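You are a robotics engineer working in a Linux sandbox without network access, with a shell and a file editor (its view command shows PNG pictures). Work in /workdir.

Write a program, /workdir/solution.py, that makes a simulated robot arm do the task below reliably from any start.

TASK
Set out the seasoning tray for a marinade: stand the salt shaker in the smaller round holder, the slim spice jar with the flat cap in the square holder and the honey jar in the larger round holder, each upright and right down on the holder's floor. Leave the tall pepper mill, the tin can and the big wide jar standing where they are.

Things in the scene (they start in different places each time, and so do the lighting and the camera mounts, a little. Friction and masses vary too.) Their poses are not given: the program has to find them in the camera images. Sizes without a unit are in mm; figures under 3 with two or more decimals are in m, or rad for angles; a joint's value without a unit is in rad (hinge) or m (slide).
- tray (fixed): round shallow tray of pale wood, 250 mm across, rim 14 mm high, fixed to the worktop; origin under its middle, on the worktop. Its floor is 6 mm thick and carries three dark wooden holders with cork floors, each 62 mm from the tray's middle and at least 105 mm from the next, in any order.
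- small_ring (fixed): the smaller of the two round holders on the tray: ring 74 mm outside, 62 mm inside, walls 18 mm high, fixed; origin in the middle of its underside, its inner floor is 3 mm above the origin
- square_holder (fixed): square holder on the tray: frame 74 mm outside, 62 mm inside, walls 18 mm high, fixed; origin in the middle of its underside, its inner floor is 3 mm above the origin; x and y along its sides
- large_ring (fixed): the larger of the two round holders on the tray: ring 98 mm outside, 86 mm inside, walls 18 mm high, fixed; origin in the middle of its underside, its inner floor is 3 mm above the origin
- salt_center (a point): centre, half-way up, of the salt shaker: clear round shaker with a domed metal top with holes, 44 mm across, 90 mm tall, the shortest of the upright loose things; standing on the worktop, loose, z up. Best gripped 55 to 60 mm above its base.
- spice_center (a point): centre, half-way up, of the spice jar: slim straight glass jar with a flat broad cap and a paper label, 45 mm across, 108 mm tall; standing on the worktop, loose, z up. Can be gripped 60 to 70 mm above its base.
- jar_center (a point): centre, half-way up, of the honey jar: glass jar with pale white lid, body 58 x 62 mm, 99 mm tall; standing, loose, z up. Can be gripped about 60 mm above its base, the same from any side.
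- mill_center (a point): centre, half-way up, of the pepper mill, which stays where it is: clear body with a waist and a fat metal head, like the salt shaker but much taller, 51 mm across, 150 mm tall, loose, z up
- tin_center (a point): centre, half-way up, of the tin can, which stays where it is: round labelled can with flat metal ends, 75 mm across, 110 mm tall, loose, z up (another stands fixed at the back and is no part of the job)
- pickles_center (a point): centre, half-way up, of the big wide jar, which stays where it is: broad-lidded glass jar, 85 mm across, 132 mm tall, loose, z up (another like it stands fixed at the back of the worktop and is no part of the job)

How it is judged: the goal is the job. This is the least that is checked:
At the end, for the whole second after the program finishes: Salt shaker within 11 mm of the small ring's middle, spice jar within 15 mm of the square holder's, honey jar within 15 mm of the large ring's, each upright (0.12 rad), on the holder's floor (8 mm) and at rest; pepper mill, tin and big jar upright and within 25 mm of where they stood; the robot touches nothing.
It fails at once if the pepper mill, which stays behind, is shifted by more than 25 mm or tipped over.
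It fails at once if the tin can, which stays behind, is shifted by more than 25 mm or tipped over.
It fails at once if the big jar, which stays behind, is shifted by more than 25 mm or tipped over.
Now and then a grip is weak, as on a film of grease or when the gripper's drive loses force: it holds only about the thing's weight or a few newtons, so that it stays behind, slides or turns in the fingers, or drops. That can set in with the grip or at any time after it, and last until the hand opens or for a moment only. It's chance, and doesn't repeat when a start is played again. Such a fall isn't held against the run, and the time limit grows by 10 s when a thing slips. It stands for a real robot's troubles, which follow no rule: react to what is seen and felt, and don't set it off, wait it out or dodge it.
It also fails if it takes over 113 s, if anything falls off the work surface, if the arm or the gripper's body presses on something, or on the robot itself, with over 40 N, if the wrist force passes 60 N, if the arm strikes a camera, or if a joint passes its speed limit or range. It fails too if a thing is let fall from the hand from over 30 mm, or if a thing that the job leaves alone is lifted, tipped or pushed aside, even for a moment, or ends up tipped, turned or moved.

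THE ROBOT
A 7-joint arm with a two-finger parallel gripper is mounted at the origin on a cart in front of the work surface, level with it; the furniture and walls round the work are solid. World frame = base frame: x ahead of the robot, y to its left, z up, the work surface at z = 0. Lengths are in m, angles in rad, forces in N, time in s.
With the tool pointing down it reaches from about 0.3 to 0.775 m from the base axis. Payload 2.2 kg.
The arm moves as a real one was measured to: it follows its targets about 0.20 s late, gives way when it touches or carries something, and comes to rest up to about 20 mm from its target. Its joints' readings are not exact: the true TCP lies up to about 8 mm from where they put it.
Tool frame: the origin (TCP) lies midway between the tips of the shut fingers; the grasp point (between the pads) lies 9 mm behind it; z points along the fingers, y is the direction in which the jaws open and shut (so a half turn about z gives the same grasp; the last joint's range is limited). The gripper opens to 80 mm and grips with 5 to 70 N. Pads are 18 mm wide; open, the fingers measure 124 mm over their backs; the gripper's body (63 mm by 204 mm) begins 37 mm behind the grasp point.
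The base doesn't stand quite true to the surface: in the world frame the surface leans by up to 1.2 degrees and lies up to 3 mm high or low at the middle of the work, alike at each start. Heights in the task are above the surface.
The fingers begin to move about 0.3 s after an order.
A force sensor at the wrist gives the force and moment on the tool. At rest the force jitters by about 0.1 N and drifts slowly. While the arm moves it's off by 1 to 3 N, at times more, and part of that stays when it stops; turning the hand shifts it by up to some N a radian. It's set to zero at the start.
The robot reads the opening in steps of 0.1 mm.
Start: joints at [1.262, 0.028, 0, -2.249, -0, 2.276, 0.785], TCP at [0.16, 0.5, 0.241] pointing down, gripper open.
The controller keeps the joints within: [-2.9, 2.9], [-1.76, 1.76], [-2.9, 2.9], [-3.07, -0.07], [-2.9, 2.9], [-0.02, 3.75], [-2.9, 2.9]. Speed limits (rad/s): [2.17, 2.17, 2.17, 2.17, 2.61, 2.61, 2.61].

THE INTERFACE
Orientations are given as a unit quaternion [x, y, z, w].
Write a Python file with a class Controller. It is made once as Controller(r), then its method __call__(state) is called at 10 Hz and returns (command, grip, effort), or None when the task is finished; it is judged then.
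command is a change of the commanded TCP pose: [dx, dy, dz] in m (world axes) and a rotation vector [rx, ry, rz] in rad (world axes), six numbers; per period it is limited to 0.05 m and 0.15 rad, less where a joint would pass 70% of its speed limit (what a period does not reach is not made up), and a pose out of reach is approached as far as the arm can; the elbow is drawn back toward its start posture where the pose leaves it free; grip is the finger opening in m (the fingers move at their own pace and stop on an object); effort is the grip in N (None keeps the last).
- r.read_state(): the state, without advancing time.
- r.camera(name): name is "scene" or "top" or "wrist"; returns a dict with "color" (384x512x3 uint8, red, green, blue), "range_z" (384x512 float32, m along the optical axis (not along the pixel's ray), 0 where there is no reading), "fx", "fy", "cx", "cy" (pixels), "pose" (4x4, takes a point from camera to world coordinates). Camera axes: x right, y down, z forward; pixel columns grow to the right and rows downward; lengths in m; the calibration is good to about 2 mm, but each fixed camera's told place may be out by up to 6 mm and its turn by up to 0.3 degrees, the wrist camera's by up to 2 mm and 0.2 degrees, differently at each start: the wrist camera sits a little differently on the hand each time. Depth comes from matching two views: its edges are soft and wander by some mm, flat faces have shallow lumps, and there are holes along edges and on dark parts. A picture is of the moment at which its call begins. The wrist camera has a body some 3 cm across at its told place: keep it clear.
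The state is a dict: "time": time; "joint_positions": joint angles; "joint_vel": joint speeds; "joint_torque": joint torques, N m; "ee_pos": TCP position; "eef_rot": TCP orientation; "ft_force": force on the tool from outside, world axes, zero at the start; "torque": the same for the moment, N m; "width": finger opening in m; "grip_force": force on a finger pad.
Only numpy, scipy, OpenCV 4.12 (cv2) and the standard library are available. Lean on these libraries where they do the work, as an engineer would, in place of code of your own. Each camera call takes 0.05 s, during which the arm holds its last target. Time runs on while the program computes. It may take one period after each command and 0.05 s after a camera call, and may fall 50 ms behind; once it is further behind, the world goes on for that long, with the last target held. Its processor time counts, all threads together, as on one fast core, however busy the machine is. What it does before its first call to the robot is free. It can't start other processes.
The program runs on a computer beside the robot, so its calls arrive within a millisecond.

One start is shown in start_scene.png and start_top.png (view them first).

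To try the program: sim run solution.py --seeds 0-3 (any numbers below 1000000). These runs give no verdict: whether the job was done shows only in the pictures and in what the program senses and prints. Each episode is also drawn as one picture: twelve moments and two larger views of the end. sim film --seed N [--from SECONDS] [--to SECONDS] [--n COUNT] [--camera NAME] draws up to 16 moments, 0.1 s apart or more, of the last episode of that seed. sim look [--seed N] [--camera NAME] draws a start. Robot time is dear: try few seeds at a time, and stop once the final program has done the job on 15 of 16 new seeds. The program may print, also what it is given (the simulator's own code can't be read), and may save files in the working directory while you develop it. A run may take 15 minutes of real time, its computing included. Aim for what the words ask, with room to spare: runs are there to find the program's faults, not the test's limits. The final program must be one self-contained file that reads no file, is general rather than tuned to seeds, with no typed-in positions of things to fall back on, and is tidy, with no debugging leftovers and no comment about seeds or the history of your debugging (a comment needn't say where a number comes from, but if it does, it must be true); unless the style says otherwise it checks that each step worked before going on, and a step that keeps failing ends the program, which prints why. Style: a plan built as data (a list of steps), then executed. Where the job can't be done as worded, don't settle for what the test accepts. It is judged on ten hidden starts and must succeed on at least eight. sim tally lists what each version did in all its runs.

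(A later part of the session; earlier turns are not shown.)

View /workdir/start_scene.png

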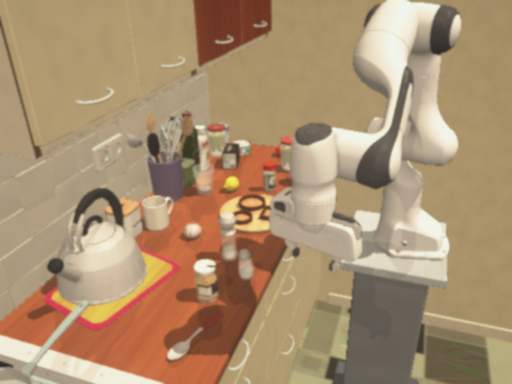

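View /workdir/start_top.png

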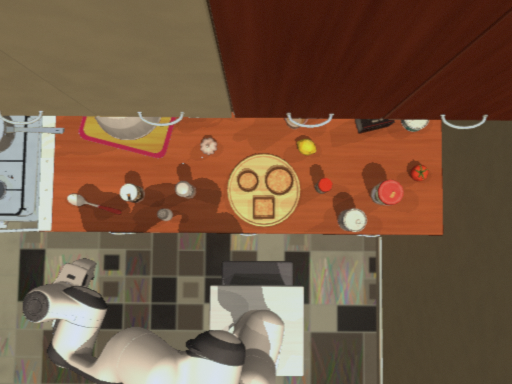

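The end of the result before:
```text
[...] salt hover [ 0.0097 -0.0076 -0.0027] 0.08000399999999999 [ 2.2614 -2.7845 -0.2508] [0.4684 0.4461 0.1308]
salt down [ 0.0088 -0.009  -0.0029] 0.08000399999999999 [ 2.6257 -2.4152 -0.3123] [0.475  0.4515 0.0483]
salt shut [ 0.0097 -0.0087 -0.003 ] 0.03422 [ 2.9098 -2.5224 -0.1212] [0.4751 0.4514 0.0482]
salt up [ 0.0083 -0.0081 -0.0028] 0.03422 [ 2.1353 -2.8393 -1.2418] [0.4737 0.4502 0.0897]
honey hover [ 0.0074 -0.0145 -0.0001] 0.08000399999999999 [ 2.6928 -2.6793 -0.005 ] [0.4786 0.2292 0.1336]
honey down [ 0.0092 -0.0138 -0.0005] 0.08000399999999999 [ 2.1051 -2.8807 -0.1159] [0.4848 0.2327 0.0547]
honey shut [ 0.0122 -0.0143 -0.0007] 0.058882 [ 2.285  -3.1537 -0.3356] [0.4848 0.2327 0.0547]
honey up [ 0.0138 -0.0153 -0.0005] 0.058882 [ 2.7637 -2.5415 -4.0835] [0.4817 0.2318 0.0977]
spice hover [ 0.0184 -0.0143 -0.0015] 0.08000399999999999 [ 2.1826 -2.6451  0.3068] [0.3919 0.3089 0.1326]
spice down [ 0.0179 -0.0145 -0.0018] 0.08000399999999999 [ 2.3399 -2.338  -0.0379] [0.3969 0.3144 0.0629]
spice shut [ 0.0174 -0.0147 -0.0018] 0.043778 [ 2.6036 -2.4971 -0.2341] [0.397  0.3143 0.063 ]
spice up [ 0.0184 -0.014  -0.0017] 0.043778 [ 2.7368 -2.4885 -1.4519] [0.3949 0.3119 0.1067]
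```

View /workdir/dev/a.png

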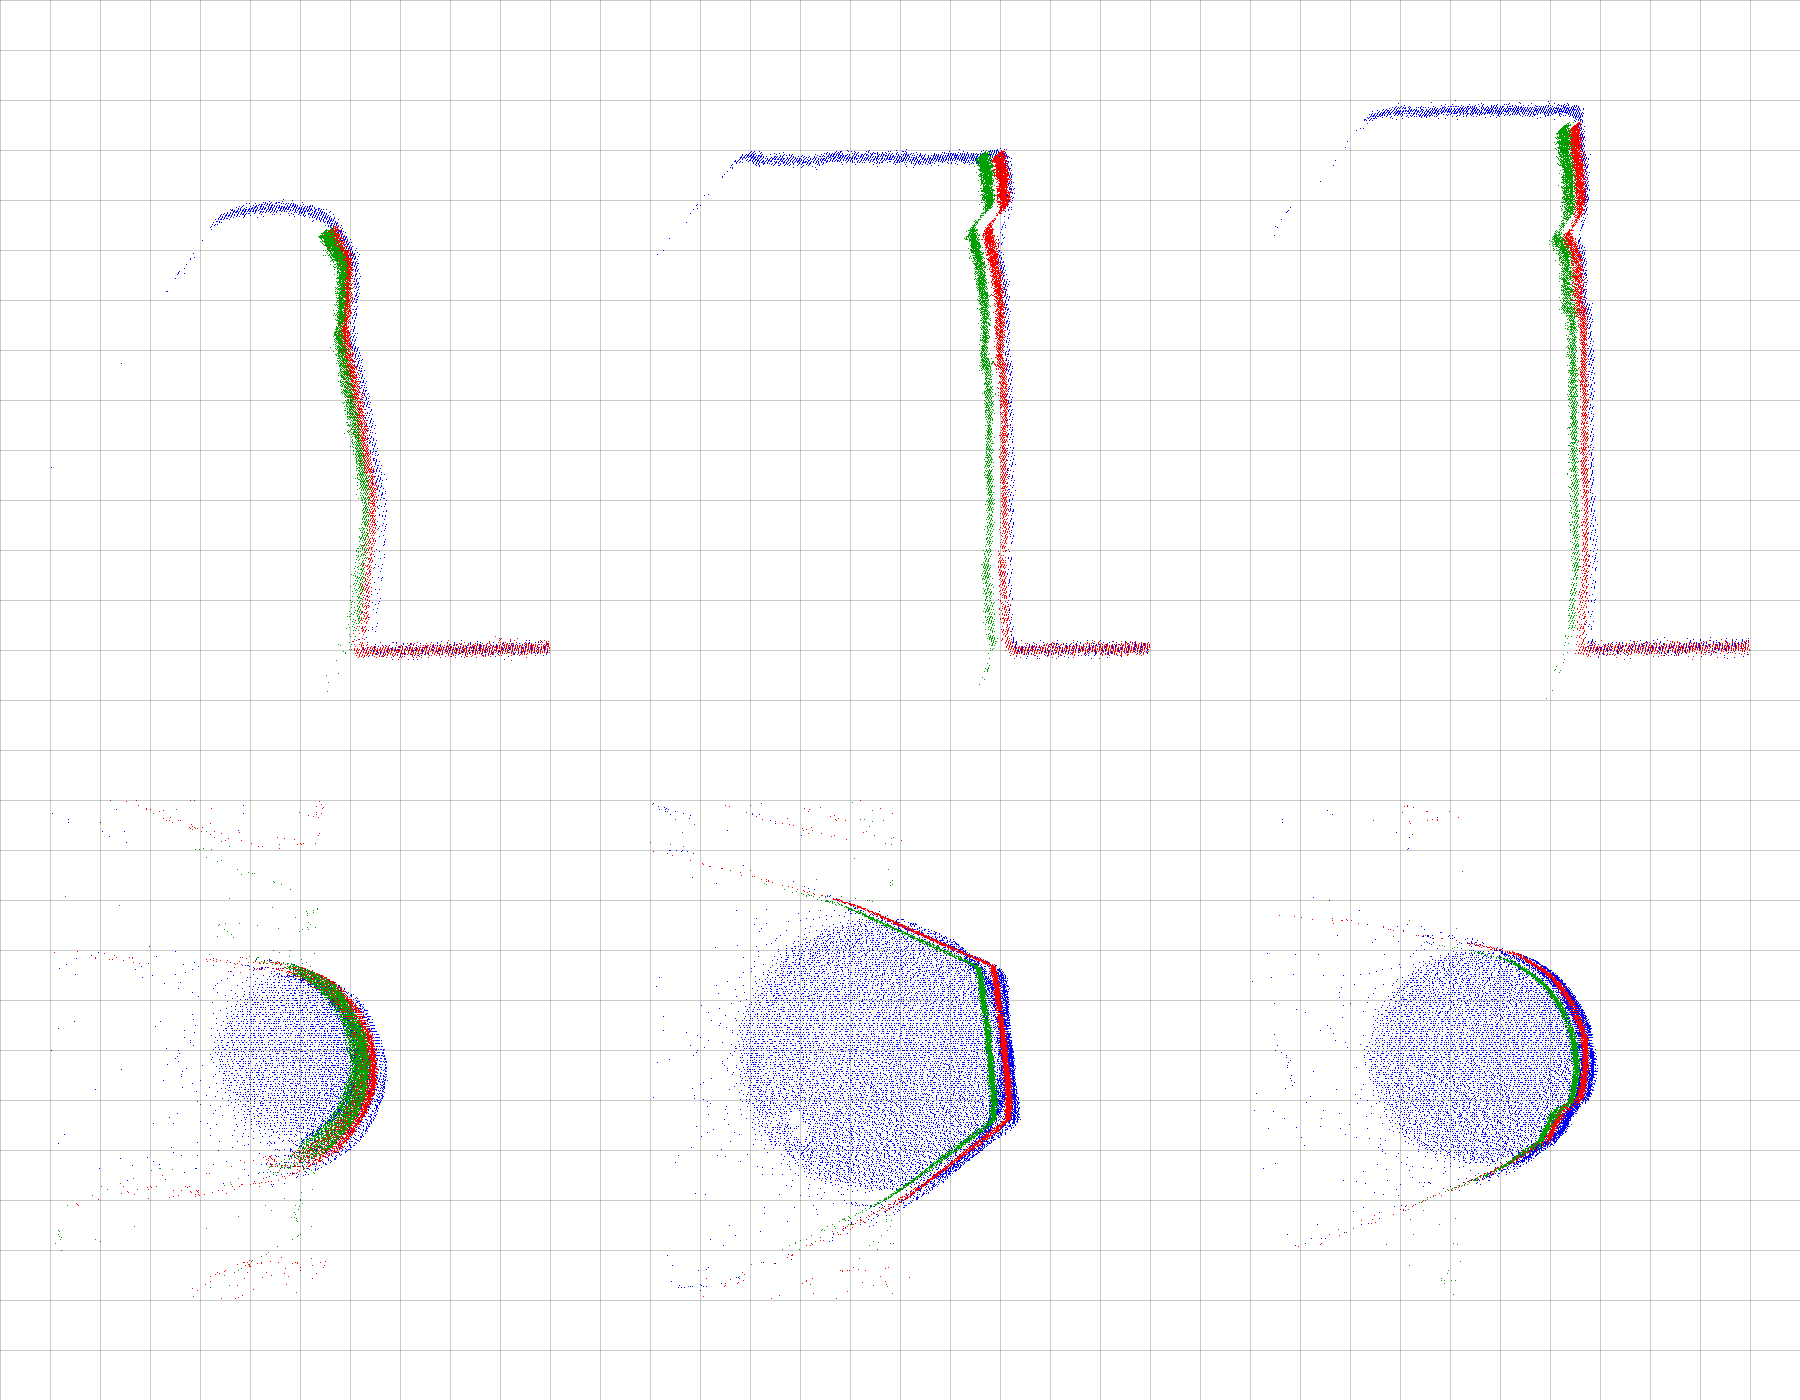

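```bash
cd /workdir; cat > solution.py <<'E'
"""Set out the seasoning tray: salt shaker, spice jar and honey jar, each into its holder.

The top camera maps the worktop and tells the containers apart.  Everything that needs
precision is measured with the wrist camera, which shares the arm's calibration error, by
fitting the known shapes to its depth picture.  The job is a list of steps; each step checks
its result and names the step from which to go on if it fails.

All poses are in a frame levelled with the worktop, in metres and radians.
"""
from collections import Counter, deque, namedtuple
from dataclasses import dataclass

import cv2
import numpy as np
from scipy import ndimage, sparse
from scipy.optimize import least_squares, linear_sum_assignment
from scipy.sparse.csgraph import dijkstra
from scipy.spatial.transform import Rotation, Slerp

UP = np.array([0.0, 0.0, 1.0])

# Containers.  top: diameter of the top as the top camera sees it; grip: height of the grasp
# point, chosen so that the gripper's body clears the top; outline: (radius, height) in mm.
Kind = namedtuple("Kind", "height radius top holder grip outline", defaults=(None,) * 3)
KINDS = {
    "salt shaker": Kind(0.090, 0.022, 0.030, "small ring", 0.060,
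                        [(19, 0), (20.5, 10), (21.8, 25), (21.5, 35), (20, 45), (18, 55), (16.5, 63),
                         (16.8, 70), (16.8, 78), (15, 82), (11, 86), (5, 88.5), (0, 89)]),
    "spice jar": Kind(0.108, 0.023, 0.042, "square holder", 0.077,
                      [(21.5, 0), (22.3, 10), (22.3, 55), (21.5, 72), (19.3, 83), (21.8, 88),
                       (21.5, 107), (20, 108), (0, 108)]),
    "honey jar": Kind(0.099, 0.031, 0.052, "large ring", 0.068,
                      [(28, 0), (28, 60), (27, 72), (24.5, 84), (27.3, 89), (27, 99), (0, 99)]),
    "pepper mill": Kind(0.150, 0.026, 0.042),
    "tin can": Kind(0.110, 0.038, 0.071),
    "big jar": Kind(0.132, 0.043, 0.077),
}

# Holders: (half the size over the middle of the wall, whether it is square).
HOLDERS = {"small ring": (0.034, False), "square holder": (0.034, True), "large ring": (0.046, False)}
HOLDER_WALL, HOLDER_TOP, HOLDER_FLOOR, HOLDER_ORBIT = 0.006, 0.024, 0.009, 0.062
TRAY_RADIUS = 0.125

# Gripper.
OPEN, EFFORT = 0.080, 50.0
PAD_BACK, PALM_BACK = 0.009, 0.046      # grasp point and gripper's body, behind the TCP
YAWS = np.radians(np.arange(-90, 121, 15))

# Room to move in.
WORK_X, WORK_Y = (0.29, 0.68), 0.60     # the wall cupboards hide the worktop further back
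CUPBOARD_X, CUPBOARD_Z = 0.50, 0.20     # a TCP beyond both would bring the wrist to the cupboards
SIDE_GAP, UNDER_GAP = 0.014, 0.015      # kept beside and under the hand and its load
HOVER = 0.035                           # fingertips over a container's top, for a look
TRAVEL_SPEED, CARRY_SPEED, NEAR_SPEED, TOUCH_SPEED = 0.28, 0.13, 0.09, 0.012
MAX_TRIES = 4


class StepFailed(Exception):
    """A step did not have its intended result."""


# --------------------------------------------------------------------------- geometry

def pointing_down(yaw):
    """Tool orientation(s) with the fingers down and the wrist camera toward `yaw`."""
    yaw = np.asarray(yaw, float)
    return Rotation.from_euler("xz", np.stack([np.full_like(yaw, np.pi), yaw], -1))


def yaw_of(rot):
    x = rot.apply([1, 0, 0])
    return np.arctan2(x[1], x[0])


def yaw_reachable(xy, yaw):
    """Whether the last joint stays well inside its range."""
    return np.abs(np.pi / 4 + np.arctan2(xy[..., 1], xy[..., 0]) - yaw) < 2.6


def turn_between(a, b):
    return Rotation.align_vectors([b], [a])[0]


def angle_between(a, b):
    return np.arccos(np.clip(a @ b, -1, 1))


def disc(radius):
    """Round mask, radius in cells."""
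    n = int(np.ceil(radius))
    return (np.hypot(*np.mgrid[-n:n + 1, -n:n + 1]) <= radius + 0.25).astype(np.uint8)


def thin(points, count):
    return points[np.linspace(0, len(points) - 1, min(count, len(points))).astype(int)]


def hand_points(width):
    """Points on the undersides of the fingers, the gripper's body and the camera (tool frame)."""
    fingers = [(x, s * (width / 2 + y), 0) for x in (-0.01, 0.01) for y in (0, 0.02) for s in (-1, 1)]
    body = [(x, y, -PALM_BACK) for x in (-0.032, 0, 0.032) for y in np.linspace(-0.102, 0.102, 9)]
    camera = [(x, y, -0.074) for x in (0.06, 0.095) for y in (-0.026, 0.010)]
    return np.array(fingers + body + camera)


@dataclass
class Axis:
    """Pose of a container: the middle of its base and the direction from there to its top."""
    base: np.ndarray
    up: np.ndarray

    def at(self, height):
        return self.base + height * self.up

    def to_tool(self, pos, rot):
        return Axis(rot.inv().apply(self.base - pos), rot.inv().apply(self.up))

    def from_tool(self, pos, rot):
        return Axis(pos + rot.apply(self.base), rot.apply(self.up))

    def base_rim(self, radius):
        a = np.arange(8) * np.pi / 4
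        rim = radius * np.c_[np.cos(a), np.sin(a), np.zeros(8)]
        return np.vstack([self.base + turn_between(UP, self.up).apply(rim), self.base])


# --------------------------------------------------------------------------- perception

def point_cloud(shot, depth=None):
    """World points of every pixel, NaN where there is no reading."""
    z = shot["range_z"] if depth is None else depth
    z = np.where(z > 0, z, np.nan)
    v, u = np.indices(z.shape)
    rays = np.stack([(u - shot["cx"]) / shot["fx"], (v - shot["cy"]) / shot["fy"], np.ones_like(z)], -1)
    return (rays * z[..., None]) @ shot["pose"][:3, :3].T + shot["pose"][:3, 3]


def over_worktop(points):
    x, y = points[..., 0], points[..., 1]
    return (x > WORK_X[0]) & (x < WORK_X[1]) & (np.abs(y) < WORK_Y)


def fit_plane(points):
    """Coefficients (a, b, c) of the worktop, z = a x + b y + c."""
    points = thin(points[np.abs(points[:, 2]) < 0.03], 5000)
    if len(points) < 200:
        raise StepFailed("the worktop is not in view")
    design = np.c_[points[:, :2], np.ones(len(points))]
    return least_squares(lambda p: design @ p - points[:, 2], [0, 0, np.median(points[:, 2])],
                         jac=lambda p: design.copy(), loss="cauchy", f_scale=0.0015).x


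class Container:
    """A loose container: its kind, its believed pose and a fit of its shape to depth points."""
    CELL, PAD = 0.0005, 0.05

    def __init__(self, name):
        self.name, self.kind, self.pose = name, KINDS[name], None
        if self.kind.outline:
            # Signed distance to the surface, over (height, radius); the base is left open.
            outline = [(0, -60), (self.kind.outline[0][0], -60)] + self.kind.outline
            corners = (np.array(outline) / 1000 + [0, self.PAD]) / self.CELL
            solid = cv2.fillPoly(np.zeros((440, 180), np.uint8), [np.rint(corners).astype(np.int32)], 1)
            self.field = self.CELL * (ndimage.distance_transform_edt(1 - solid)
                                      - ndimage.distance_transform_edt(solid) + solid)

    def distance(self, points, pose):
        height = (points - pose.base) @ pose.up
        radius = np.linalg.norm(points - pose.base - height[:, None] * pose.up, axis=1)
        return ndimage.map_coordinates(self.field, [(height + self.PAD) / self.CELL, radius / self.CELL],
                                       order=1, mode="nearest")

    def fit(self, points, guess, reach):
        """Pose that fits the points within `reach` of the guessed surface, or None."""
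        points = points[np.linalg.norm(points - guess.at(self.kind.height / 2), axis=1) < 0.09]
        points = points[(self.distance(points, guess) < reach) & ((points - guess.base) @ guess.up > 0.004)]
        if len(points) < 150:
            return None
        points = thin(points, 400)
        frame = turn_between(UP, guess.up).as_matrix()

        def pose(p):
            up = frame @ np.array([p[3] / self.kind.grip, p[4] / self.kind.grip, 1])
            up /= np.linalg.norm(up)
            return Axis(guess.at(self.kind.grip) + p[:3] - self.kind.grip * up, up)

        def residual(p):
            return 1000 * self.distance(points, pose(p / 1000))

        p = np.zeros(5)
        for loss in ("soft_l1", "cauchy"):
            p = least_squares(residual, p, loss=loss, f_scale=1.5, xtol=1e-3, ftol=1e-3, max_nfev=20).x
        return pose(p / 1000) if np.mean(np.abs(residual(p)) < 2.5) > 0.7 else None


@dataclass
class Holder:
    """A holder: `origin` is on the worktop under its middle."""
    half: float
    square: bool
    origin: np.ndarray
    angle: float = 0.0

    def from_wall(self, xy):
        """Sideways distance from the middle of the wall."""
        d = xy - self.origin[:2]
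        if not self.square:
            return np.abs(np.linalg.norm(d, axis=-1) - self.half)
        c, s = np.cos(self.angle), np.sin(self.angle)
        return np.abs(np.abs(d @ np.array([[c, -s], [s, c]])).max(-1) - self.half)

    def distance(self, points):
        """Signed distance from the wall's top and sides."""
        side = self.from_wall(points[:, :2]) - HOLDER_WALL / 2
        above = points[:, 2] - self.origin[2] - HOLDER_TOP
        return np.hypot(side.clip(0), above.clip(0)) + np.maximum(side, above).clip(None, 0)

    def refit(self, points, turn=False):
        """This holder moved onto the wall points near it, or None if too few fit."""
        height = points[:, 2] - self.origin[2]
        points = points[(height > 0.015) & (height < 0.031)]
        points = thin(points[self.from_wall(points[:, :2]) < 0.010], 600)
        if len(points) < 150:
            return None

        def moved(p):
            return Holder(self.half, self.square, self.origin + p[:3] / 1000, self.angle + turn * p[3] / 30)

        def residual(p):
            return np.r_[1000 * moved(p).distance(points), 0.3 * p]

        fit = least_squares(residual, np.zeros(4), loss="cauchy", f_scale=1.5, xtol=1e-3, ftol=1e-4)
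        return moved(fit.x) if np.mean(np.abs(fit.fun) < 2) > 0.7 else None


def find_holders(points, centre):
    """The three holders in a wrist view of the tray, by matching their walls' outlines."""
    cell, n, t = 0.002, 80, 30
    ground = np.median(points[np.abs(np.linalg.norm(points[:, :2] - centre, axis=1) - 0.15) < 0.015, 2])
    walls = points[np.abs(points[:, 2] - ground - HOLDER_TOP) < 0.006, :2] - centre
    edges = (np.arange(-n, n + 2) - 0.5) * cell
    picture = cv2.GaussianBlur((np.histogram2d(*walls.T, bins=edges)[0] > 0).astype(np.float32), (0, 0), 1)
    grid = np.moveaxis(np.mgrid[-t:t + 1, -t:t + 1], 0, -1) * cell
    holders = {}
    for name, (half, square) in HOLDERS.items():
        matches = []
        for angle in np.radians(np.arange(0, 90, 5)) if square else [0.0]:
            outline = Holder(half, square, np.zeros(3), angle).from_wall(grid) < HOLDER_WALL / 2
            scores = cv2.matchTemplate(picture, outline.astype(np.float32), cv2.TM_CCOEFF_NORMED)
            _, score, _, (col, row) = cv2.minMaxLoc(scores)
            matches.append((score, row, col, angle))
        score, row, col, angle = max(matches)
        xy = centre + (np.array([row, col]) + t - n) * cell
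        holders[name] = Holder(half, square, np.r_[xy, ground], angle).refit(points, turn=True)
        if score < 0.5 or holders[name] is None:
            raise StepFailed(f"the {name} was not found on the tray")
    return holders


def find_tall_things(cloud, pixel):
    """(xy, height, top diameter, pixel mask) of everything that stands up in the top view."""
    z = cloud[..., 2]
    labels, count = ndimage.label(over_worktop(cloud) & (z > 0.065) & (z < 0.2))
    found = []
    for label in range(1, count + 1):
        mask = labels == label
        if mask.sum() >= 30:
            height = np.percentile(z[mask], 85)
            top = cloud[mask & (z > height - 0.015)]
            found.append((np.median(top[:, :2], 0), height, 2 * np.sqrt(len(top) / np.pi) * pixel(height), mask))
    return found


# --------------------------------------------------------------------------- map and routes

class Worktop:
    """Height map of the worktop, with the containers drawn in at their believed poses."""
    CELL = 0.005
    CORNER, SHAPE = np.array([0.0, -0.8]), (180, 320)

    def __init__(self, points, containers):
        self.containers = containers
        self.corner = self.CORNER.copy()
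        self.levels = []
        self.fixed = np.zeros(self.SHAPE, np.float32)
        np.maximum.at(self.fixed, self.cells(points[:, :2]), points[:, 2])
        self.fixed[self.fixed < 0.005] = 0
        seen = np.zeros(self.SHAPE, np.uint8)
        seen[self.cells(points[np.abs(points[:, 2]) < 0.03, :2])] = 1
        front = np.percentile(np.nonzero(seen)[0], 0.5)
        self.edge_row = front
        self.fixed[int(WORK_X[1] / self.CELL):] = 0.5
        self.fixed[:, np.abs(self.corner[1] + np.arange(self.SHAPE[1]) * self.CELL) > WORK_Y] = 0.5

    def cells(self, xy):
        index = np.rint((xy - self.corner) / self.CELL).astype(int)
        return index[..., 0].clip(0, self.SHAPE[0] - 1), index[..., 1].clip(0, self.SHAPE[1] - 1)

    def find_tray(self):
        raised = ((self.fixed > 0) & (self.fixed < 0.035)).astype(np.float32)
        shape = disc(TRAY_RADIUS / self.CELL).astype(np.float32)
        _, score, _, (col, row) = cv2.minMaxLoc(cv2.filter2D(raised, -1, shape / shape.sum()))
        if score < 0.5:
            raise StepFailed("the tray was not found")
        return self.corner + np.array([row, col]) * self.CELL

    def shift(self, offset):
        """Move the map to where the wrist camera sees it."""
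        self.corner += offset
        for container in self.containers:
            container.pose.base[:2] += offset

    def level(self, xy):
        """Height of the bare worktop as the arm has measured it nearby."""
        if not self.levels:
            return np.zeros(np.shape(xy)[:-1])
        known = np.array(self.levels)
        weight = 1 / (np.sum((np.asarray(xy)[..., None, :] - known[:, :2]) ** 2, -1) + 1e-4)
        return weight @ known[:, 2] / weight.sum(-1)

    def heights(self, gap, without=None):
        """The height map, everything in it grown sideways by `gap`."""
        heights = self.fixed.copy()
        for container in self.containers:
            if container is not without:
                kind, pose = container.kind, container.pose
                ends = [tuple(int(i) for i in self.cells(pose.at(h)[:2])[::-1]) for h in (0, kind.height)]
                top = kind.height * abs(pose.up[2]) + 2 * kind.radius * np.hypot(*pose.up[:2]) + max(pose.base[2], 0)
                drawn = cv2.line(np.zeros(self.SHAPE, np.uint8), *ends, 1)
                heights = np.maximum(heights, cv2.dilate(drawn, disc(kind.radius / self.CELL)) * np.float32(top))
        return cv2.dilate(heights, disc(gap / self.CELL))

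    def lowest(self, heights, xy, offsets):
        """TCP height at which the first of the points at `offsets` from it meets the map."""
        return (heights[self.cells(xy[..., None, :] + offsets[..., :2])] - offsets[..., 2]).max(-1) + self.level(xy)

    def yaw_costs(self, tcp, container):
        """Cost of each of YAWS for having the open hand at `tcp`: low with room around it."""
        offsets = hand_points(OPEN) @ pointing_down(YAWS).as_matrix().transpose(0, 2, 1)
        costs = np.where(yaw_reachable(tcp, YAWS), 0.02 * np.abs(YAWS), np.inf)
        for gap, cost in ((0.006, np.inf), (0.012, 0.5), (0.020, 0.1), (0.030, 0.03)):
            costs[self.lowest(self.heights(gap, container), tcp[:2], offsets) + 0.008 > tcp[2]] += cost
        if np.isinf(costs).all():
            raise StepFailed(f"no room for the hand around the {container.name}")
        return costs

    def low_route(self, start, yaw, goal, goal_costs, shape, container):
        """Rows (x, y, yaw) of a short route that goes round things, so that the load stays low."""
        step = 0.01
        xs = np.arange(min(start[0], 0.36), max(start[0], 0.60) + step, step)
        ys = np.arange(min(start[1], goal[1]) - 0.08, max(start[1], goal[1]) + 0.08, step)
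        xy = np.stack(np.meshgrid(xs, ys, indexing="ij"), -1)
        maps = [self.heights(SIDE_GAP + extra, container) for extra in (0.003, 0.012)]
        lift = np.array([[self.lowest(m, xy, rot.apply(shape)) for m in maps] for rot in pointing_down(YAWS)])
        lift = (lift - lift.min()).transpose(1, 2, 3, 0)
        inside = xy[..., 0] - self.corner[0] - self.edge_row * self.CELL
        cost = 1 + 80 * lift[0] + 20 * lift[1] + (150 * (0.07 - inside).clip(0))[..., None]
        cost[~yaw_reachable(xy[:, :, None], YAWS)] = 1e3

        node = np.arange(cost.size).reshape(cost.shape)
        head, tail, all_ = slice(None, -1), slice(1, None), slice(None)
        links = [((head, all_, all_), (tail, all_, all_), step), ((all_, head, all_), (all_, tail, all_), step),
                 ((head, head, all_), (tail, tail, all_), step * 2 ** 0.5),
                 ((head, tail, all_), (tail, head, all_), step * 2 ** 0.5),
                 ((all_, all_, head), (all_, all_, tail), 0.03)]
        a, b, weight = np.hstack([[node[i].ravel(), node[j].ravel(), length * (cost[i] + cost[j]).ravel() / 2]
                                  for i, j, length in links])
        graph = sparse.csr_matrix((weight, (a.astype(int), b.astype(int))), shape=(cost.size,) * 2)

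        def nodes_at(p):
            return node[np.abs(xs - p[0]).argmin(), np.abs(ys - p[1]).argmin()]

        total, previous = dijkstra(graph, directed=False, return_predecessors=True,
                                   indices=nodes_at(start)[np.abs(YAWS - yaw).argmin()])
        chain = [nodes_at(goal)[np.argmin(total[nodes_at(goal)] + 3 * goal_costs)]]
        while previous[chain[-1]] >= 0:
            chain.append(previous[chain[-1]])
        i, j, k = np.unravel_index(chain[::-1], cost.shape)
        route = np.vstack([[*start[:2], yaw], np.c_[xs[i], ys[j], YAWS[k]], [*goal[:2], YAWS[k[-1]]]])
        return ndimage.gaussian_filter1d(np.pad(route, ((4, 4), (0, 0)), "edge"), 1.3, axis=0, radius=4, mode="nearest")


# --------------------------------------------------------------------------- the arm

class Arm:
    """Makes the TCP follow a reference pose in spite of the arm's lag, friction and sag."""
    LAG = 0.27
    LINKS = [(0, 0.333, 0), (0, 0, -1), (0, 0.316, 1), (0.0825, 0, 1), (-0.0825, 0.384, -1), (0, 0, 1), (0.088, 0, 1)]
    FLANGE_TO_TCP = 0.219
    FRICTION = np.array([0.0012, 0.0040, 0.0011, 0.0026, 0.0100, 0.0075, 0.0120])   # trailing of each joint
    GAIN = np.array([1.6, 1.6, 1.6, 1.2, 1.2, 1.2])                                # integral gain, 1/s
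    BIAS_LIMIT = np.array([0.025] * 3 + [0.06] * 3)
    FORCE_LIMIT = 18.0

    def __init__(self, state):
        self.tilt, self.rise = Rotation.identity(), 0.0
        self.time = state["time"]
        self.sense(state)
        self.sent = self.pos, self.rot
        self.ref_pos, self.ref_rot = self.sent
        self.past = deque([(self.time - 1, *self.sent)], maxlen=8)
        self.bias, self.drag = np.zeros(6), np.zeros(7)
        self.grip, self.touching = OPEN, False

    def set_level(self, plane):
        """From now on work in the frame in which `plane` is z = 0."""
        normal = np.r_[-plane[:2], 1]
        self.tilt, self.rise = turn_between(normal / np.linalg.norm(normal), UP), plane[2]
        self.sense(self.state)
        self.sent = self.levelled(self.sent[0]), self.tilt * self.sent[1]
        self.ref_pos, self.ref_rot = self.sent
        self.past = deque([(self.time - 1, *self.sent)], maxlen=8)

    def levelled(self, points):
        return (points - self.rise * UP) @ self.tilt.as_matrix().T

    def pose_in(self, state):
        return self.levelled(state["ee_pos"]), self.tilt * Rotation.from_quat(state["eef_rot"])

    def sense(self, state):
        self.dt, self.time, self.state = min(state["time"] - self.time, 0.16), state["time"], state
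        self.pos, self.rot = self.pose_in(state)
        self.force, self.width = state["ft_force"], state["width"]

    def jacobian(self):
        rot, pos, axes, origins = Rotation.identity(), np.zeros(3), [], []
        for (a, d, twist), angle in zip(self.LINKS, self.state["joint_positions"]):
            pos = pos + rot.apply([a, -twist * d, d * (twist == 0)])
            rot = rot * Rotation.from_euler("XZ", [twist * np.pi / 2, angle])
            axes.append(rot.apply(UP))
            origins.append(pos)
        tcp = pos + self.FLANGE_TO_TCP * axes[-1]
        return np.hstack([np.cross(axes, tcp - np.array(origins)), axes]).T

    def command(self):
        """The change of the commanded pose for this period."""
        _, last_pos, last_rot = self.past[-1]
        self.past.append((max(self.time, self.past[-1][0] + 1e-3), self.ref_pos, self.ref_rot))
        times, positions, rots = zip(*self.past)
        then = np.clip(self.time - self.LAG, times[0], times[-1])
        due_pos = [np.interp(then, times, column) for column in np.transpose(positions)]
        due_rot = Slerp(times, Rotation.concatenate(rots))(then)
        error = np.r_[due_pos - self.pos, (due_rot * self.rot.inv()).as_rotvec()]
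        if not self.touching:
            self.bias = np.clip(self.bias + self.GAIN * self.dt * error, -self.BIAS_LIMIT, self.BIAS_LIMIT)

        # Lead each joint by its friction, in the direction in which it was last asked to move.
        jacobian = self.jacobian()
        turn = np.linalg.pinv(jacobian) @ np.r_[self.ref_pos - last_pos, (self.ref_rot * last_rot.inv()).as_rotvec()]
        self.drag += (np.sign(turn) - self.drag) * (1 - np.exp(-np.abs(turn) / 0.002))
        lead = self.bias + jacobian @ (self.FRICTION * self.drag)

        pos, rot = self.ref_pos + lead[:3], Rotation.from_rotvec(lead[3:]) * self.ref_rot
        change = [pos - self.sent[0], (rot * self.sent[1].inv()).as_rotvec()]
        self.sent = pos, rot
        return self.tilt.inv().apply(change).ravel()

    def follow(self, positions, rots, speed, watch=None):
        """Run smoothly along a path that starts at the reference pose; stop on a collision."""
        turns = (rots[1:] * rots[:-1].inv()).magnitude()
        steps = np.maximum(np.linalg.norm(np.diff(positions, axis=0), axis=1) / speed, turns / 0.8)
        marks = np.r_[0, np.cumsum(steps + 1e-6)]
        slerp, ramp, force = Slerp(marks, rots), min(0.5, 0.3 + marks[-1]), self.force
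        t, cruise = 0.0, max(marks[-1], ramp)
        while t < cruise + ramp:
            t = min(t + max(self.dt, 0.1), cruise + ramp)
            done = np.clip([t, t - cruise], 0, ramp) ** 2 / (2 * ramp) @ [1, -1] + max(t - ramp, 0)
            mark = np.clip(done / cruise, 0, 1) * marks[-1]
            self.ref_pos = np.array([np.interp(mark, marks, column) for column in positions.T])
            self.ref_rot = slerp(mark)
            yield
            if np.linalg.norm(self.force - force) > self.FORCE_LIMIT:
                self.halt()
                raise StepFailed("the hand ran into something")
            if watch:
                watch()

    def move(self, pos, rot=None, speed=NEAR_SPEED, watch=None):
        rots = Rotation.concatenate([self.ref_rot, self.ref_rot if rot is None else rot])
        yield from self.follow(np.array([self.ref_pos, pos]), rots, speed, watch)

    def halt(self):
        """Stop where the arm is about to be, rather than let it run on to the reference."""
        self.ref_pos = self.pos + 0.5 * (self.ref_pos - self.pos)

    def wait(self, seconds):
        end = self.time + seconds
        while self.time < end - 0.01:
            yield

    def settle(self, tolerance, timeout=2.0, watch=None):
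        """Wait until the TCP is slow and within `tolerance` of the reference."""
        end = self.time + timeout
        while self.time < end:
            before = self.pos
            yield
            if watch:
                watch()
            if np.linalg.norm(self.pos - self.ref_pos) < tolerance and np.linalg.norm(self.pos - before) < 0.0008:
                return

    def touch_down(self, lowest):
        """Creep down until the load is borne from below; False if nothing is met above `lowest`."""
        forces = deque([self.force[2]] * 3, maxlen=3)
        yield from self.wait(0.1)
        free, self.touching = (self.force[2] + forces[0]) / 2, True
        while np.min(list(forces)[1:]) < free + 2.0:
            if self.pos[2] < lowest or self.ref_pos[2] < lowest - 0.015:
                self.touching = False
                return False
            self.ref_pos = self.ref_pos - TOUCH_SPEED * self.dt * UP
            yield
            forces.append(self.force[2])
        # Take off the press, so that the hand does not sink when the fingers open.
        self.bias[2] += self.pos[2] - self.ref_pos[2] - 0.001 - (self.pos[2] - self.ref_pos[2])
        self.ref_pos = np.r_[self.ref_pos[:2], self.pos[2]]
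        return True

    def set_fingers(self, opening):
        """Open or shut the fingers and wait until they have stopped."""
        self.grip = opening
        yield from self.wait(0.5)
        for _ in range(15):
            before = self.width
            yield
            if abs(self.width - before) < 0.0005:
                return


# --------------------------------------------------------------------------- the job

Step = namedtuple("Step", "action container resume", defaults=(None, None))


class Controller:
    def __init__(self, r):
        self.robot = r
        self.containers = [Container(name) for name in KINDS]
        self.arm = self.worktop = self.tray = self.holders = self.task = None
        self.held = None            # pose of the load in the tool frame
        self.held_width = None

    def __call__(self, state):
        if self.arm is None:
            self.arm, self.task = Arm(state), self.run()
        self.arm.sense(state)
        try:
            next(self.task)
        except StopIteration:
            return None
        return self.arm.command(), self.arm.grip, EFFORT

    # ---- the plan

    def run(self):
        if (yield from self.execute([Step(self.survey), Step(self.measure_holders)])):
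            if (yield from self.execute(self.build_plan())):
                print(f"Done: all three stand in their holders ({self.arm.time:.1f} s).")

    def build_plan(self):
        """Nearest container first: each one taken clears the way for those behind it."""
        wanted = sorted((c for c in self.containers if c.kind.holder),
                        key=lambda c: np.linalg.norm(c.pose.base[:2] - self.tray))
        actions = (self.approach, self.pick_up, self.carry, self.set_down, self.let_go)
        return [Step(action, container, self.approach) for container in wanted for action in actions]

    def execute(self, plan):
        failures, index = Counter(), 0
        while index < len(plan):
            step = plan[index]
            args = [step.container] if step.container else []
            title = " ".join([step.action.__name__.replace("_", " ")] + [c.name for c in args])
            try:
                yield from step.action(*args)
                index += 1
            except StepFailed as why:
                failures[index] += 1
                print(f"{self.arm.time:.1f} s: '{title}' failed: {why}")
                if step.container:
                    yield from self.free_hand(step.container)
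                if failures[index] >= MAX_TRIES:
                    print(f"Giving up: '{title}' failed {MAX_TRIES} times, last because {why}.")
                    return False
                if step.resume:
                    index = [(s.action, s.container) for s in plan].index((step.resume, step.container))
        return True

    # ---- looking

    def wrist_view(self):
        """Points seen by the wrist camera, without the fingers, and the TCP pose at that moment."""
        pos, rot = self.arm.pose_in(self.robot.read_state())
        shot = self.robot.camera("wrist")
        halved = {**shot, **{key: shot[key] / 2 for key in ("fx", "fy", "cx", "cy")}}
        points = point_cloud(halved, shot["range_z"][::2, ::2]).reshape(-1, 3)
        points = self.arm.levelled(points[np.isfinite(points[:, 0])])
        x, y, z = ((points - pos) @ rot.as_matrix()).T
        finger = (np.abs(x) < 0.018) & (np.abs(np.abs(y) - self.arm.width / 2 - 0.015) < 0.019) & (z < 0.006)
        return points[~finger], pos, rot

    def top_view(self):
        """Points seen by the top camera, averaged over a few pictures, and its pixel size by height."""
        shots = [self.robot.camera("top") for _ in range(3)]
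        depths = np.array([shot["range_z"] for shot in shots])
        depth = cv2.medianBlur(depths.sum(0) / np.maximum((depths > 0).sum(0), 1).astype(np.float32), 3)
        cloud = point_cloud(shots[0], depth)
        cloud[ndimage.binary_dilation(cloud[..., 2] > 0.3, iterations=4)] = np.nan    # cupboards' blurred edges
        return cloud, lambda height: (shots[0]["pose"][2, 3] - height) / shots[0]["fx"]

    def look_at(self, container):
        """Refine the pose of a container that stands under the hand."""
        points, _, _ = self.wrist_view()
        near = np.linalg.norm(points[:, :2] - container.pose.base[:2], axis=1) < 0.12
        level = float(self.worktop.level(container.pose.base[:2]))
        pose = container.fit(points[near & (points[:, 2] > level + 0.032)], container.pose, 0.022)
        if pose is None:
            raise StepFailed(f"the {container.name} is not standing where it should be")
        container.pose = pose
        return points

    def look_in_hand(self, container):
        """Measure the load's pose in the hand; fail if the grip has let it slip."""
        if abs(self.arm.width - self.held_width) > 0.008:
            raise StepFailed(f"the {container.name} slipped in the fingers")
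        points, pos, rot = self.wrist_view()
        pose = container.fit(points[points[:, 2] > 0.032], self.held.from_tool(pos, rot), 0.012)
        if pose is None:
            raise StepFailed(f"the {container.name} is no longer seen in the hand")
        container.pose, now = pose, pose.to_tool(pos, rot)
        shift = np.linalg.norm(now.at(container.kind.grip) - self.held.at(container.kind.grip))
        if shift > 0.005 or angle_between(now.up, self.held.up) > 0.12:
            raise StepFailed(f"the {container.name} slipped in the fingers")
        return points, now

    def watch_load(self, container):
        """A check to be made in each period while the load moves."""
        def watch():
            try:
                self.look_in_hand(container)
            except StepFailed:
                self.arm.halt()
                raise
        return watch

    # ---- moving about

    def hand_shape(self, container=None):
        if container is None:
            return hand_points(OPEN)
        return np.vstack([hand_points(self.arm.width), self.held.base_rim(container.kind.radius)])

    def travel(self, route, end_height, speed, container=None, watch=None):
        """Follow a route of (x, y, yaw) rows, as low as the things under it allow."""
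        arm, xy, rots = self.arm, route[:, :2], pointing_down(route[:, 2])
        offsets = self.hand_shape(container) @ rots.as_matrix().transpose(0, 2, 1)
        z = self.worktop.lowest(self.worktop.heights(SIDE_GAP, container), xy, offsets) + UNDER_GAP
        z[-1] = max(z[-1], end_height)
        if container is None:
            z[0] = max(z[0], arm.ref_pos[2])
        along = np.r_[0, np.cumsum(np.linalg.norm(np.diff(route * [1, 1, 0.1], axis=0), axis=1))]
        slope = 0.3 if container is None else 0.8
        z = (z - slope * (np.abs(along - along[:, None]) - 0.01).clip(0)).max(1)
        if np.any((xy[:, 0] > CUPBOARD_X) & (z > CUPBOARD_Z)) or z.max() > 0.3:
            raise StepFailed("the only way leads too near the cupboards")
        if z[0] > arm.ref_pos[2] + 0.003:
            yield from arm.move(np.r_[xy[0], z[0]], rots[0], watch=watch)
        yield from arm.follow(np.vstack([arm.ref_pos, np.c_[xy, z]]),
                              Rotation.concatenate([arm.ref_rot, rots]), speed, watch)

    def fly_to(self, pos, yaw):
        """Take the empty hand to `pos`, over everything on the way."""
        route = np.linspace([*self.arm.ref_pos[:2], yaw_of(self.arm.ref_rot)], [*pos[:2], yaw], 60)
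        yield from self.travel(route, pos[2], TRAVEL_SPEED)
        if self.arm.ref_pos[2] > pos[2] + 0.003:
            yield from self.arm.move(pos, speed=0.15)

    # ---- steps

    def survey(self):
        """Level the frame, map the worktop and name the containers by height and width."""
        yield
        cloud, pixel = self.top_view()
        if self.worktop is None and self.arm.rise == 0:
            self.arm.set_level(fit_plane(cloud[over_worktop(cloud)]))
        cloud = self.arm.levelled(cloud)
        things = find_tall_things(cloud, pixel)
        misfit = np.array([[np.hypot(height - c.kind.height, top - c.kind.top) for _, height, top, _ in things]
                           for c in self.containers])
        rows, cols = linear_sum_assignment(misfit)
        if len(rows) < len(self.containers) or misfit[rows, cols].max() > 0.015:
            raise StepFailed("the six containers were not all recognised")
        rest = over_worktop(cloud)
        for container, col in zip(self.containers, cols):
            container.pose = Axis(np.r_[things[col][0], 0], UP)
            rest &= ~ndimage.binary_dilation(things[col][3], iterations=7)
        self.worktop = Worktop(cloud[rest], self.containers)
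        self.tray = self.worktop.find_tray()

    def measure_holders(self):
        """Find the holders from close by, and bring the map into line with the arm."""
        yield from self.fly_to(np.r_[self.tray[0] + 0.015, self.tray[1], 0.17], 0.0)
        yield from self.arm.settle(0.01)
        holders = find_holders(self.wrist_view()[0], self.tray)
        origins = np.array([holder.origin for holder in holders.values()])
        middle = least_squares(lambda p: np.linalg.norm(origins[:, :2] - p, axis=1) - HOLDER_ORBIT, self.tray)
        if np.abs(middle.fun).max() > 0.005:
            raise StepFailed("the holders found are not spaced round the tray's middle")
        self.worktop.shift(middle.x - self.tray)
        self.worktop.levels.append(origins.mean(0))
        self.tray, self.holders = middle.x, holders

    def grasp_tcp(self, container):
        return container.pose.at(container.kind.grip) - PAD_BACK * UP

    def approach(self, container):
        """Hover over the container, turned so that there is room to go down, and measure it."""
        yaw = YAWS[self.worktop.yaw_costs(self.grasp_tcp(container), container).argmin()]
        yield from self.fly_to(container.pose.at(container.kind.height) + HOVER * UP, yaw)
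        yield from self.arm.settle(0.008)
        self.look_at(container)
        if angle_between(container.pose.up, UP) > 0.5:
            raise StepFailed(f"the {container.name} is not upright")
        if np.linalg.norm(container.pose.base[:2] - self.tray) > TRAY_RADIUS + container.kind.radius:
            self.worktop.levels.append(container.pose.base)

    def pick_up(self, container):
        """Go down round the container, grip it and see that it comes up with the hand."""
        arm, tcp = self.arm, self.grasp_tcp(container)
        yield from arm.move(np.r_[tcp[:2], container.pose.at(container.kind.height)[2] + 0.012])
        yield from arm.settle(0.003)
        yield from arm.move(tcp, speed=0.06)
        yield from arm.settle(0.0015, timeout=1.2)
        arm.touching = True
        yield from arm.set_fingers(0.0)
        arm.touching = False
        if not 1.2 * container.kind.radius < arm.width < 2.2 * container.kind.radius:
            raise StepFailed(f"the fingers shut to {1000 * arm.width:.0f} mm")
        points, pos, rot = self.wrist_view()
        pose = container.fit(points[points[:, 2] > 0.032], container.pose, 0.012)
        if pose is None:
            raise StepFailed(f"the {container.name} is not seen between the fingers")
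        self.held, self.held_width = pose.to_tool(pos, rot), arm.width
        yield from arm.move(arm.ref_pos + UNDER_GAP * UP, watch=self.watch_load(container))
        yield from arm.settle(0.005, watch=self.watch_load(container))

    def carry(self, container):
        """Bring the load over its holder."""
        arm, holder = self.arm, self.holders[container.kind.holder]
        seated = holder.origin + (HOLDER_FLOOR + self.held.base[2]) * UP
        route = self.worktop.low_route(arm.ref_pos, yaw_of(arm.ref_rot), seated,
                                       self.worktop.yaw_costs(seated, container), self.hand_shape(container), container)
        watch = self.watch_load(container)
        yield from self.travel(route, 0.0, CARRY_SPEED, container, watch)
        yield from arm.settle(0.006, watch=watch)

    def set_down(self, container):
        """Centre the load on the holder as seen now, and lower it until the floor bears it."""
        arm, name, watch = self.arm, container.kind.holder, self.watch_load(container)
        points, held = self.look_in_hand(container)
        holder = self.holders[name].refit(points)
        if holder is not None and np.linalg.norm(holder.origin - self.holders[name].origin) < 0.007:
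            self.holders[name] = holder
        floor = self.holders[name].origin + HOLDER_FLOOR * UP
        seated = floor - arm.ref_rot.apply(held.base)
        yield from arm.move(seated + (HOLDER_TOP - HOLDER_FLOOR + 0.007) * UP, watch=watch)
        yield from arm.settle(0.002, watch=watch)
        yield from arm.move(seated + 0.005 * UP, speed=0.04)
        yield from arm.settle(0.002, timeout=1.0)
        touched = yield from arm.touch_down(seated[2] - 0.005)
        if touched and arm.pos[2] > seated[2] + 0.008:
            raise StepFailed(f"the {container.name} stopped short of the holder's floor")
        container.pose = Axis(floor, UP)

    def let_go(self, container):
        """Open, rise, and see that the container stands upright on its holder's floor."""
        arm, holder = self.arm, self.holders[container.kind.holder]
        yield from self.open_and_rise(container)
        self.look_at(container)
        off = container.pose.base - holder.origin - HOLDER_FLOOR * UP
        lean = angle_between(container.pose.up, UP)
        report = f"{1000 * np.hypot(*off[:2]):.1f} mm off centre, {1000 * off[2]:+.1f} mm high, leaning {lean:.2f} rad"
        if np.hypot(*off[:2]) > 0.009 or abs(off[2]) > 0.005 or lean > 0.09:
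            raise StepFailed(f"the {container.name} stands {report}")
        print(f"{arm.time:.1f} s: {container.name} in the {container.kind.holder}, {report}")

    # ---- letting go and recovering

    def open_and_rise(self, container):
        arm = self.arm
        arm.touching = True
        yield from arm.set_fingers(OPEN)
        arm.touching, self.held = False, None
        height = max(container.pose.at(container.kind.height)[2] + HOVER, arm.ref_pos[2])
        yield from arm.move(np.r_[arm.ref_pos[:2], height], speed=0.12)
        yield from arm.settle(0.01)

    def free_hand(self, container):
        """After a failure: put down whatever is still in the fingers and draw back from it."""
        arm = self.arm
        yield from arm.wait(0.3)
        if self.held is not None and arm.width > container.kind.radius:
            yield from arm.touch_down(container.kind.grip - PAD_BACK)
        container.pose = Axis(np.r_[arm.pos[:2], 0], UP) if self.held is not None else container.pose
        yield from self.open_and_rise(container)
E
python3 - <<'E'
s=open('/workdir/solution.py').read()
s=s.replace("        self.bias[2] += self.pos[2] - self.ref_pos[2] - 0.001 - (self.pos[2] - self.ref_pos[2])\n","        self.drag_frozen = True\n").replace("        self.drag_frozen = True\n","")
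s=s.replace("""        self.drag += (np.sign(turn)""","""        if not self.touching:
            self.drag += (np.sign(turn)""")
open('/workdir/solution.py','w').write(s)
E
cat > dev/logtail.py <<'E'

import pickle, time as _t, traceback
_C=Controller
class _Rb:
    def __init__(s,r,o): s.r=r; s.o=o
    def read_state(s): return s.r.read_state()
    def camera(s,n):
        st=s.r.read_state(); c=s.r.camera(n)
        s.o.pics.append((n,st,c)); return c
class Controller(_C):
    def __init__(s,r):
        s.log=[];s.pics=[];s.fits=[]; super().__init__(_Rb(r,s))
        f=Container.fit
        def fit(c,points,guess,*a,**k):
            p=f(c,points,guess,*a,**k); s.fits.append((s.arm.time,c.name,None if p is None else (p.base,p.up),None if p is None else vars(p.to_tool(*s.arm.pose_in(s.pics[-1][1]))))); return p
        Container.fit=fit
    def __call__(s,st):
        t=_t.process_time()
        try: o=super().__call__(st)
        except Exception: traceback.print_exc(file=__import__('sys').stdout); o=None
        a=s.arm; g=s.task; names=[]
        while g is not None and hasattr(g,'gi_code'): names.append(g.gi_code.co_name); g=g.gi_yieldfrom
        s.log.append(dict(st,ref=a.ref_pos,pos=a.pos,bias=a.bias.copy(),yaw=yaw_of(a.rot),er=(a.ref_rot*a.rot.inv()).as_rotvec(),cpu=_t.process_time()-t,step='/'.join(names[2:])))
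        if o is None or st['time']>111 and not hasattr(s,'saved'):
            s.saved=1
            tag='%04d'%(int(s.pics[0][2]['pose'][0,3]*1e7)%10000); print('tag',tag)
            pickle.dump((s.log,s.pics,s.fits),open(f'/workdir/dev/run{tag}.pkl','wb'))
        return o
E
cat > dev/go.sh <<'E'
cd /workdir; cat solution.py dev/logtail.py > dev/logged.py; sim run dev/logged.py --seeds $1
E
cat > dev/show.py <<'E'
import numpy as np,pickle,sys
np.set_printoptions(precision=1,suppress=True,linewidth=200,floatmode='fixed')
log,pics,fits=pickle.load(open(f'/workdir/dev/run{sys.argv[1]}.pkl','rb'));a,b=map(float,sys.argv[2:4]);k=int(sys.argv[4]) if len(sys.argv)>4 else 1
F={round(f[0],3):f for f in fits}
for l in [l for l in log if a<=l['time']<=b][::k]:
    f=F.get(round(l['time'],3));x=''
    if f: x='FIT None' if f[2] is None else f"FIT {f[3]['base']*1e3}{f[3]['up'][:2]*100}"
    print('%.2f'%l['time'],l['pos']*1e3,'%.0f'%np.degrees(l['yaw']),'e',(l['ref']-l['pos'])*1e3,'F',l['ft_force'],'%.1f %.0f'%(l['width']*1e3,l['grip_force']),'%.0f'%(l['cpu']*1e3),l['step'],x)
E
time sh dev/go.sh 0
```

```text
seed 0: ran (1.55 s)
  peaks (forces smoothed over 0.04 s; joint_speed as a share of its limit): {'wrist_N': 0.04, 'joint_speed': 0.0}
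  printed:
    0.1 s: 'measure holders' failed: the only way leads too near the cupboards
    0.1 s: 'measure holders' failed: the only way leads too near the cupboards
    0.1 s: 'measure holders' failed: the only way leads too near the cupboards
    0.1 s: 'measure holders' failed: the only way leads too near the cupboards
    Giving up: 'measure holders' failed 4 times, last because the only way leads too near the cupboards.
    tag 5505
seed 0 drawn, picture: /workdir/pics/film_8_0.png
1 run

real	0m5.954s
user	0m0.021s
sys	0m0.013s
```

```bash
cd /workdir; python3 - <<'E'
s=open('/workdir/solution.py').read()
s=s.replace("self.fixed[:, np.abs(self.corner[1]","self.fixed[int(front):, np.abs(self.corner[1]")
open('/workdir/solution.py','w').write(s)
E
time sh dev/go.sh 0
```

```text
seed 0: stopped at 69.50 s: the program stopped with an error, or used up its computing time (69.5 s)
  peaks (forces smoothed over 0.04 s; joint_speed as a share of its limit): {'wrist_N': 4.33, 'joint_speed': 0.37}
  printed:
    Traceback (most recent call last):
      File "/workdir/dev/logged.py", line 831, in __call__
        pickle.dump((s.log,s.pics,s.fits),open(f'/workdir/dev/run{tag}.pkl','wb'))
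        ~~~~~~~~~~~^^^^^^^^^^^^^^^^^^^^^^^^^^^^^^^^^^^^^^^^^^^^^^^^^^^^^^^^^^^^^^^
    OSError: [Errno 27] File too large
    21.6 s: honey jar in the large ring, 3.6 mm off centre, -0.3 mm high, leaning 0.02 rad
    39.6 s: spice jar in the square holder, 3.4 mm off centre, -0.2 mm high, leaning 0.01 rad
    69.5 s: salt shaker in the small ring, 1.7 mm off centre, +0.4 mm high, leaning 0.04 rad
    Done: all three stand in their holders (69.5 s).
    tag 5505
seed 0 drawn, picture: /workdir/pics/film_9_0.png
1 run

real	1m47.833s
user	0m0.023s
sys	0m0.013s
```

View /workdir/pics/film_9_0.png

```bash
cd /workdir; ls -la dev/run*; rm dev/run*; python3 - <<'E'
s=open('dev/logtail.py').read()
s=s.replace("s.o.pics.append((n,st,c)); return c","""s.o.last=st
        if n=='top' or s.o.arm.held_flag(): s.o.pics.append((n,st,c))
        s.o.recent.append((n,st,c)); return c""").replace("s.o.arm.held_flag()","s.o.held is None")
s=s.replace("s.pics[-1][1]","s.last").replace("s.log=[];","s.recent=deque(maxlen=3);s.log=[];")
s=s.replace("        a=s.arm;","""        a=s.arm
        if s.recent and s.held is not None and (len(s.log) and 'free_hand' in s.log[-1]['step'] or len(s.log)%25==0): s.pics+=list(s.recent)[-(1 if len(s.log)%25==0 else 3):]; s.recent.clear()
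        """).replace("         g=s.task","        g=s.task")
s=s.replace("(s.log,s.pics,s.fits)","(s.log,s.pics[:45],s.fits)")
open('dev/logtail.py','w').write(s)
E
sh dev/go.sh 1
```

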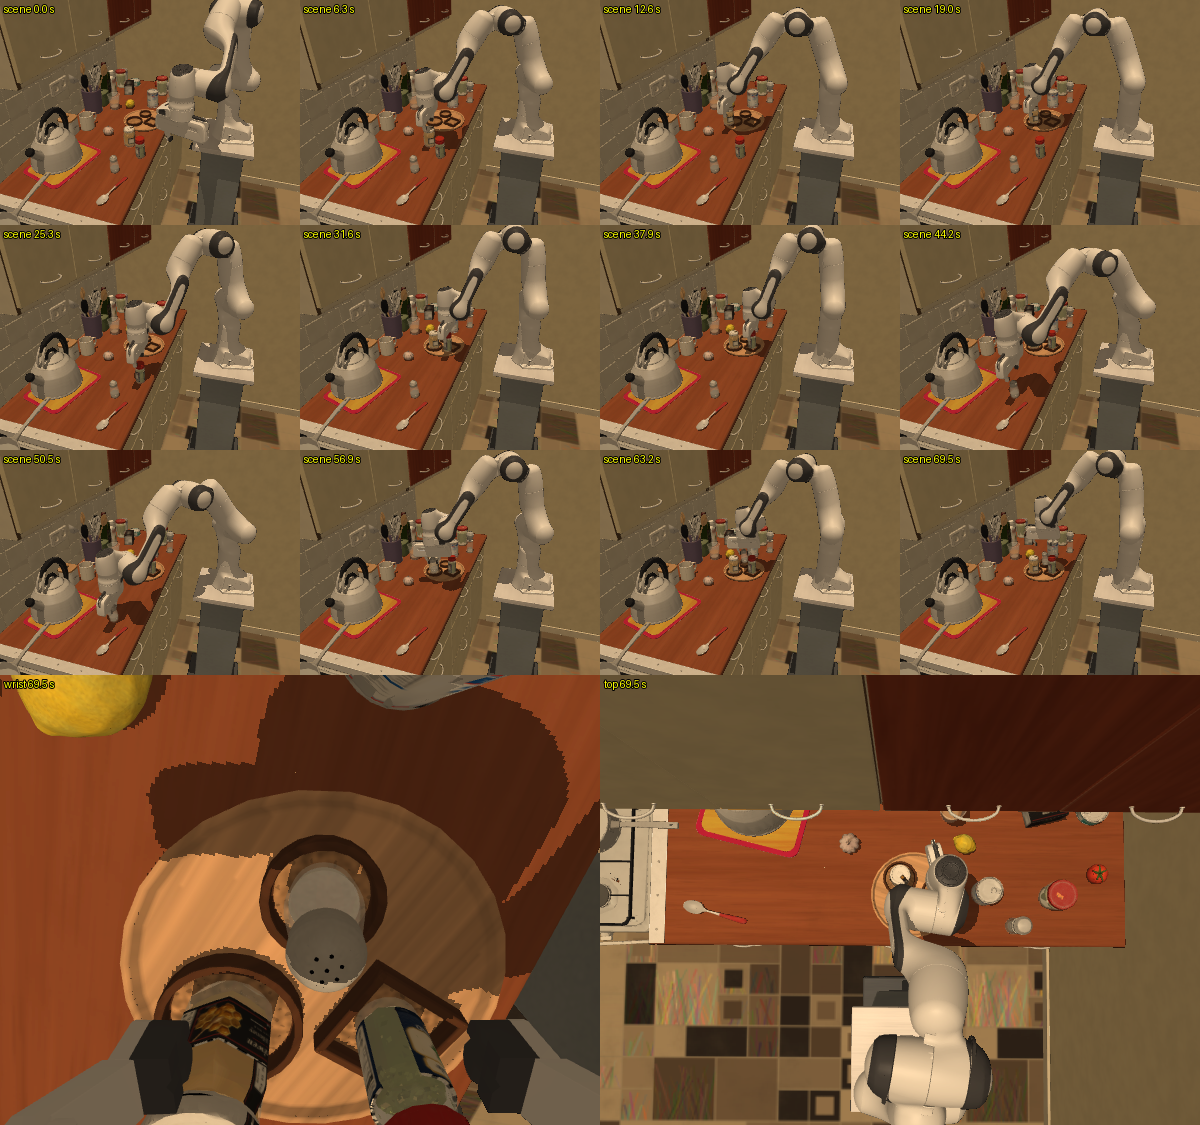

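```text
-rw-r--r-- 1 agent agent 67108864 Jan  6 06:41 dev/run5505.pkl
seed 1: ran (63.65 s)
  peaks (forces smoothed over 0.04 s; joint_speed as a share of its limit): {'wrist_N': 4.54, 'joint_speed': 0.41}
  printed:
    20.9 s: salt shaker in the small ring, 2.3 mm off centre, +1.0 mm high, leaning 0.06 rad
    41.5 s: spice jar in the square holder, 2.7 mm off centre, -0.1 mm high, leaning 0.02 rad
    62.3 s: honey jar in the large ring, 4.8 mm off centre, -0.4 mm high, leaning 0.03 rad
    Done: all three stand in their holders (62.3 s).
    tag 3074
seed 1 drawn, picture: /workdir/pics/film_10_1.png
1 run
```

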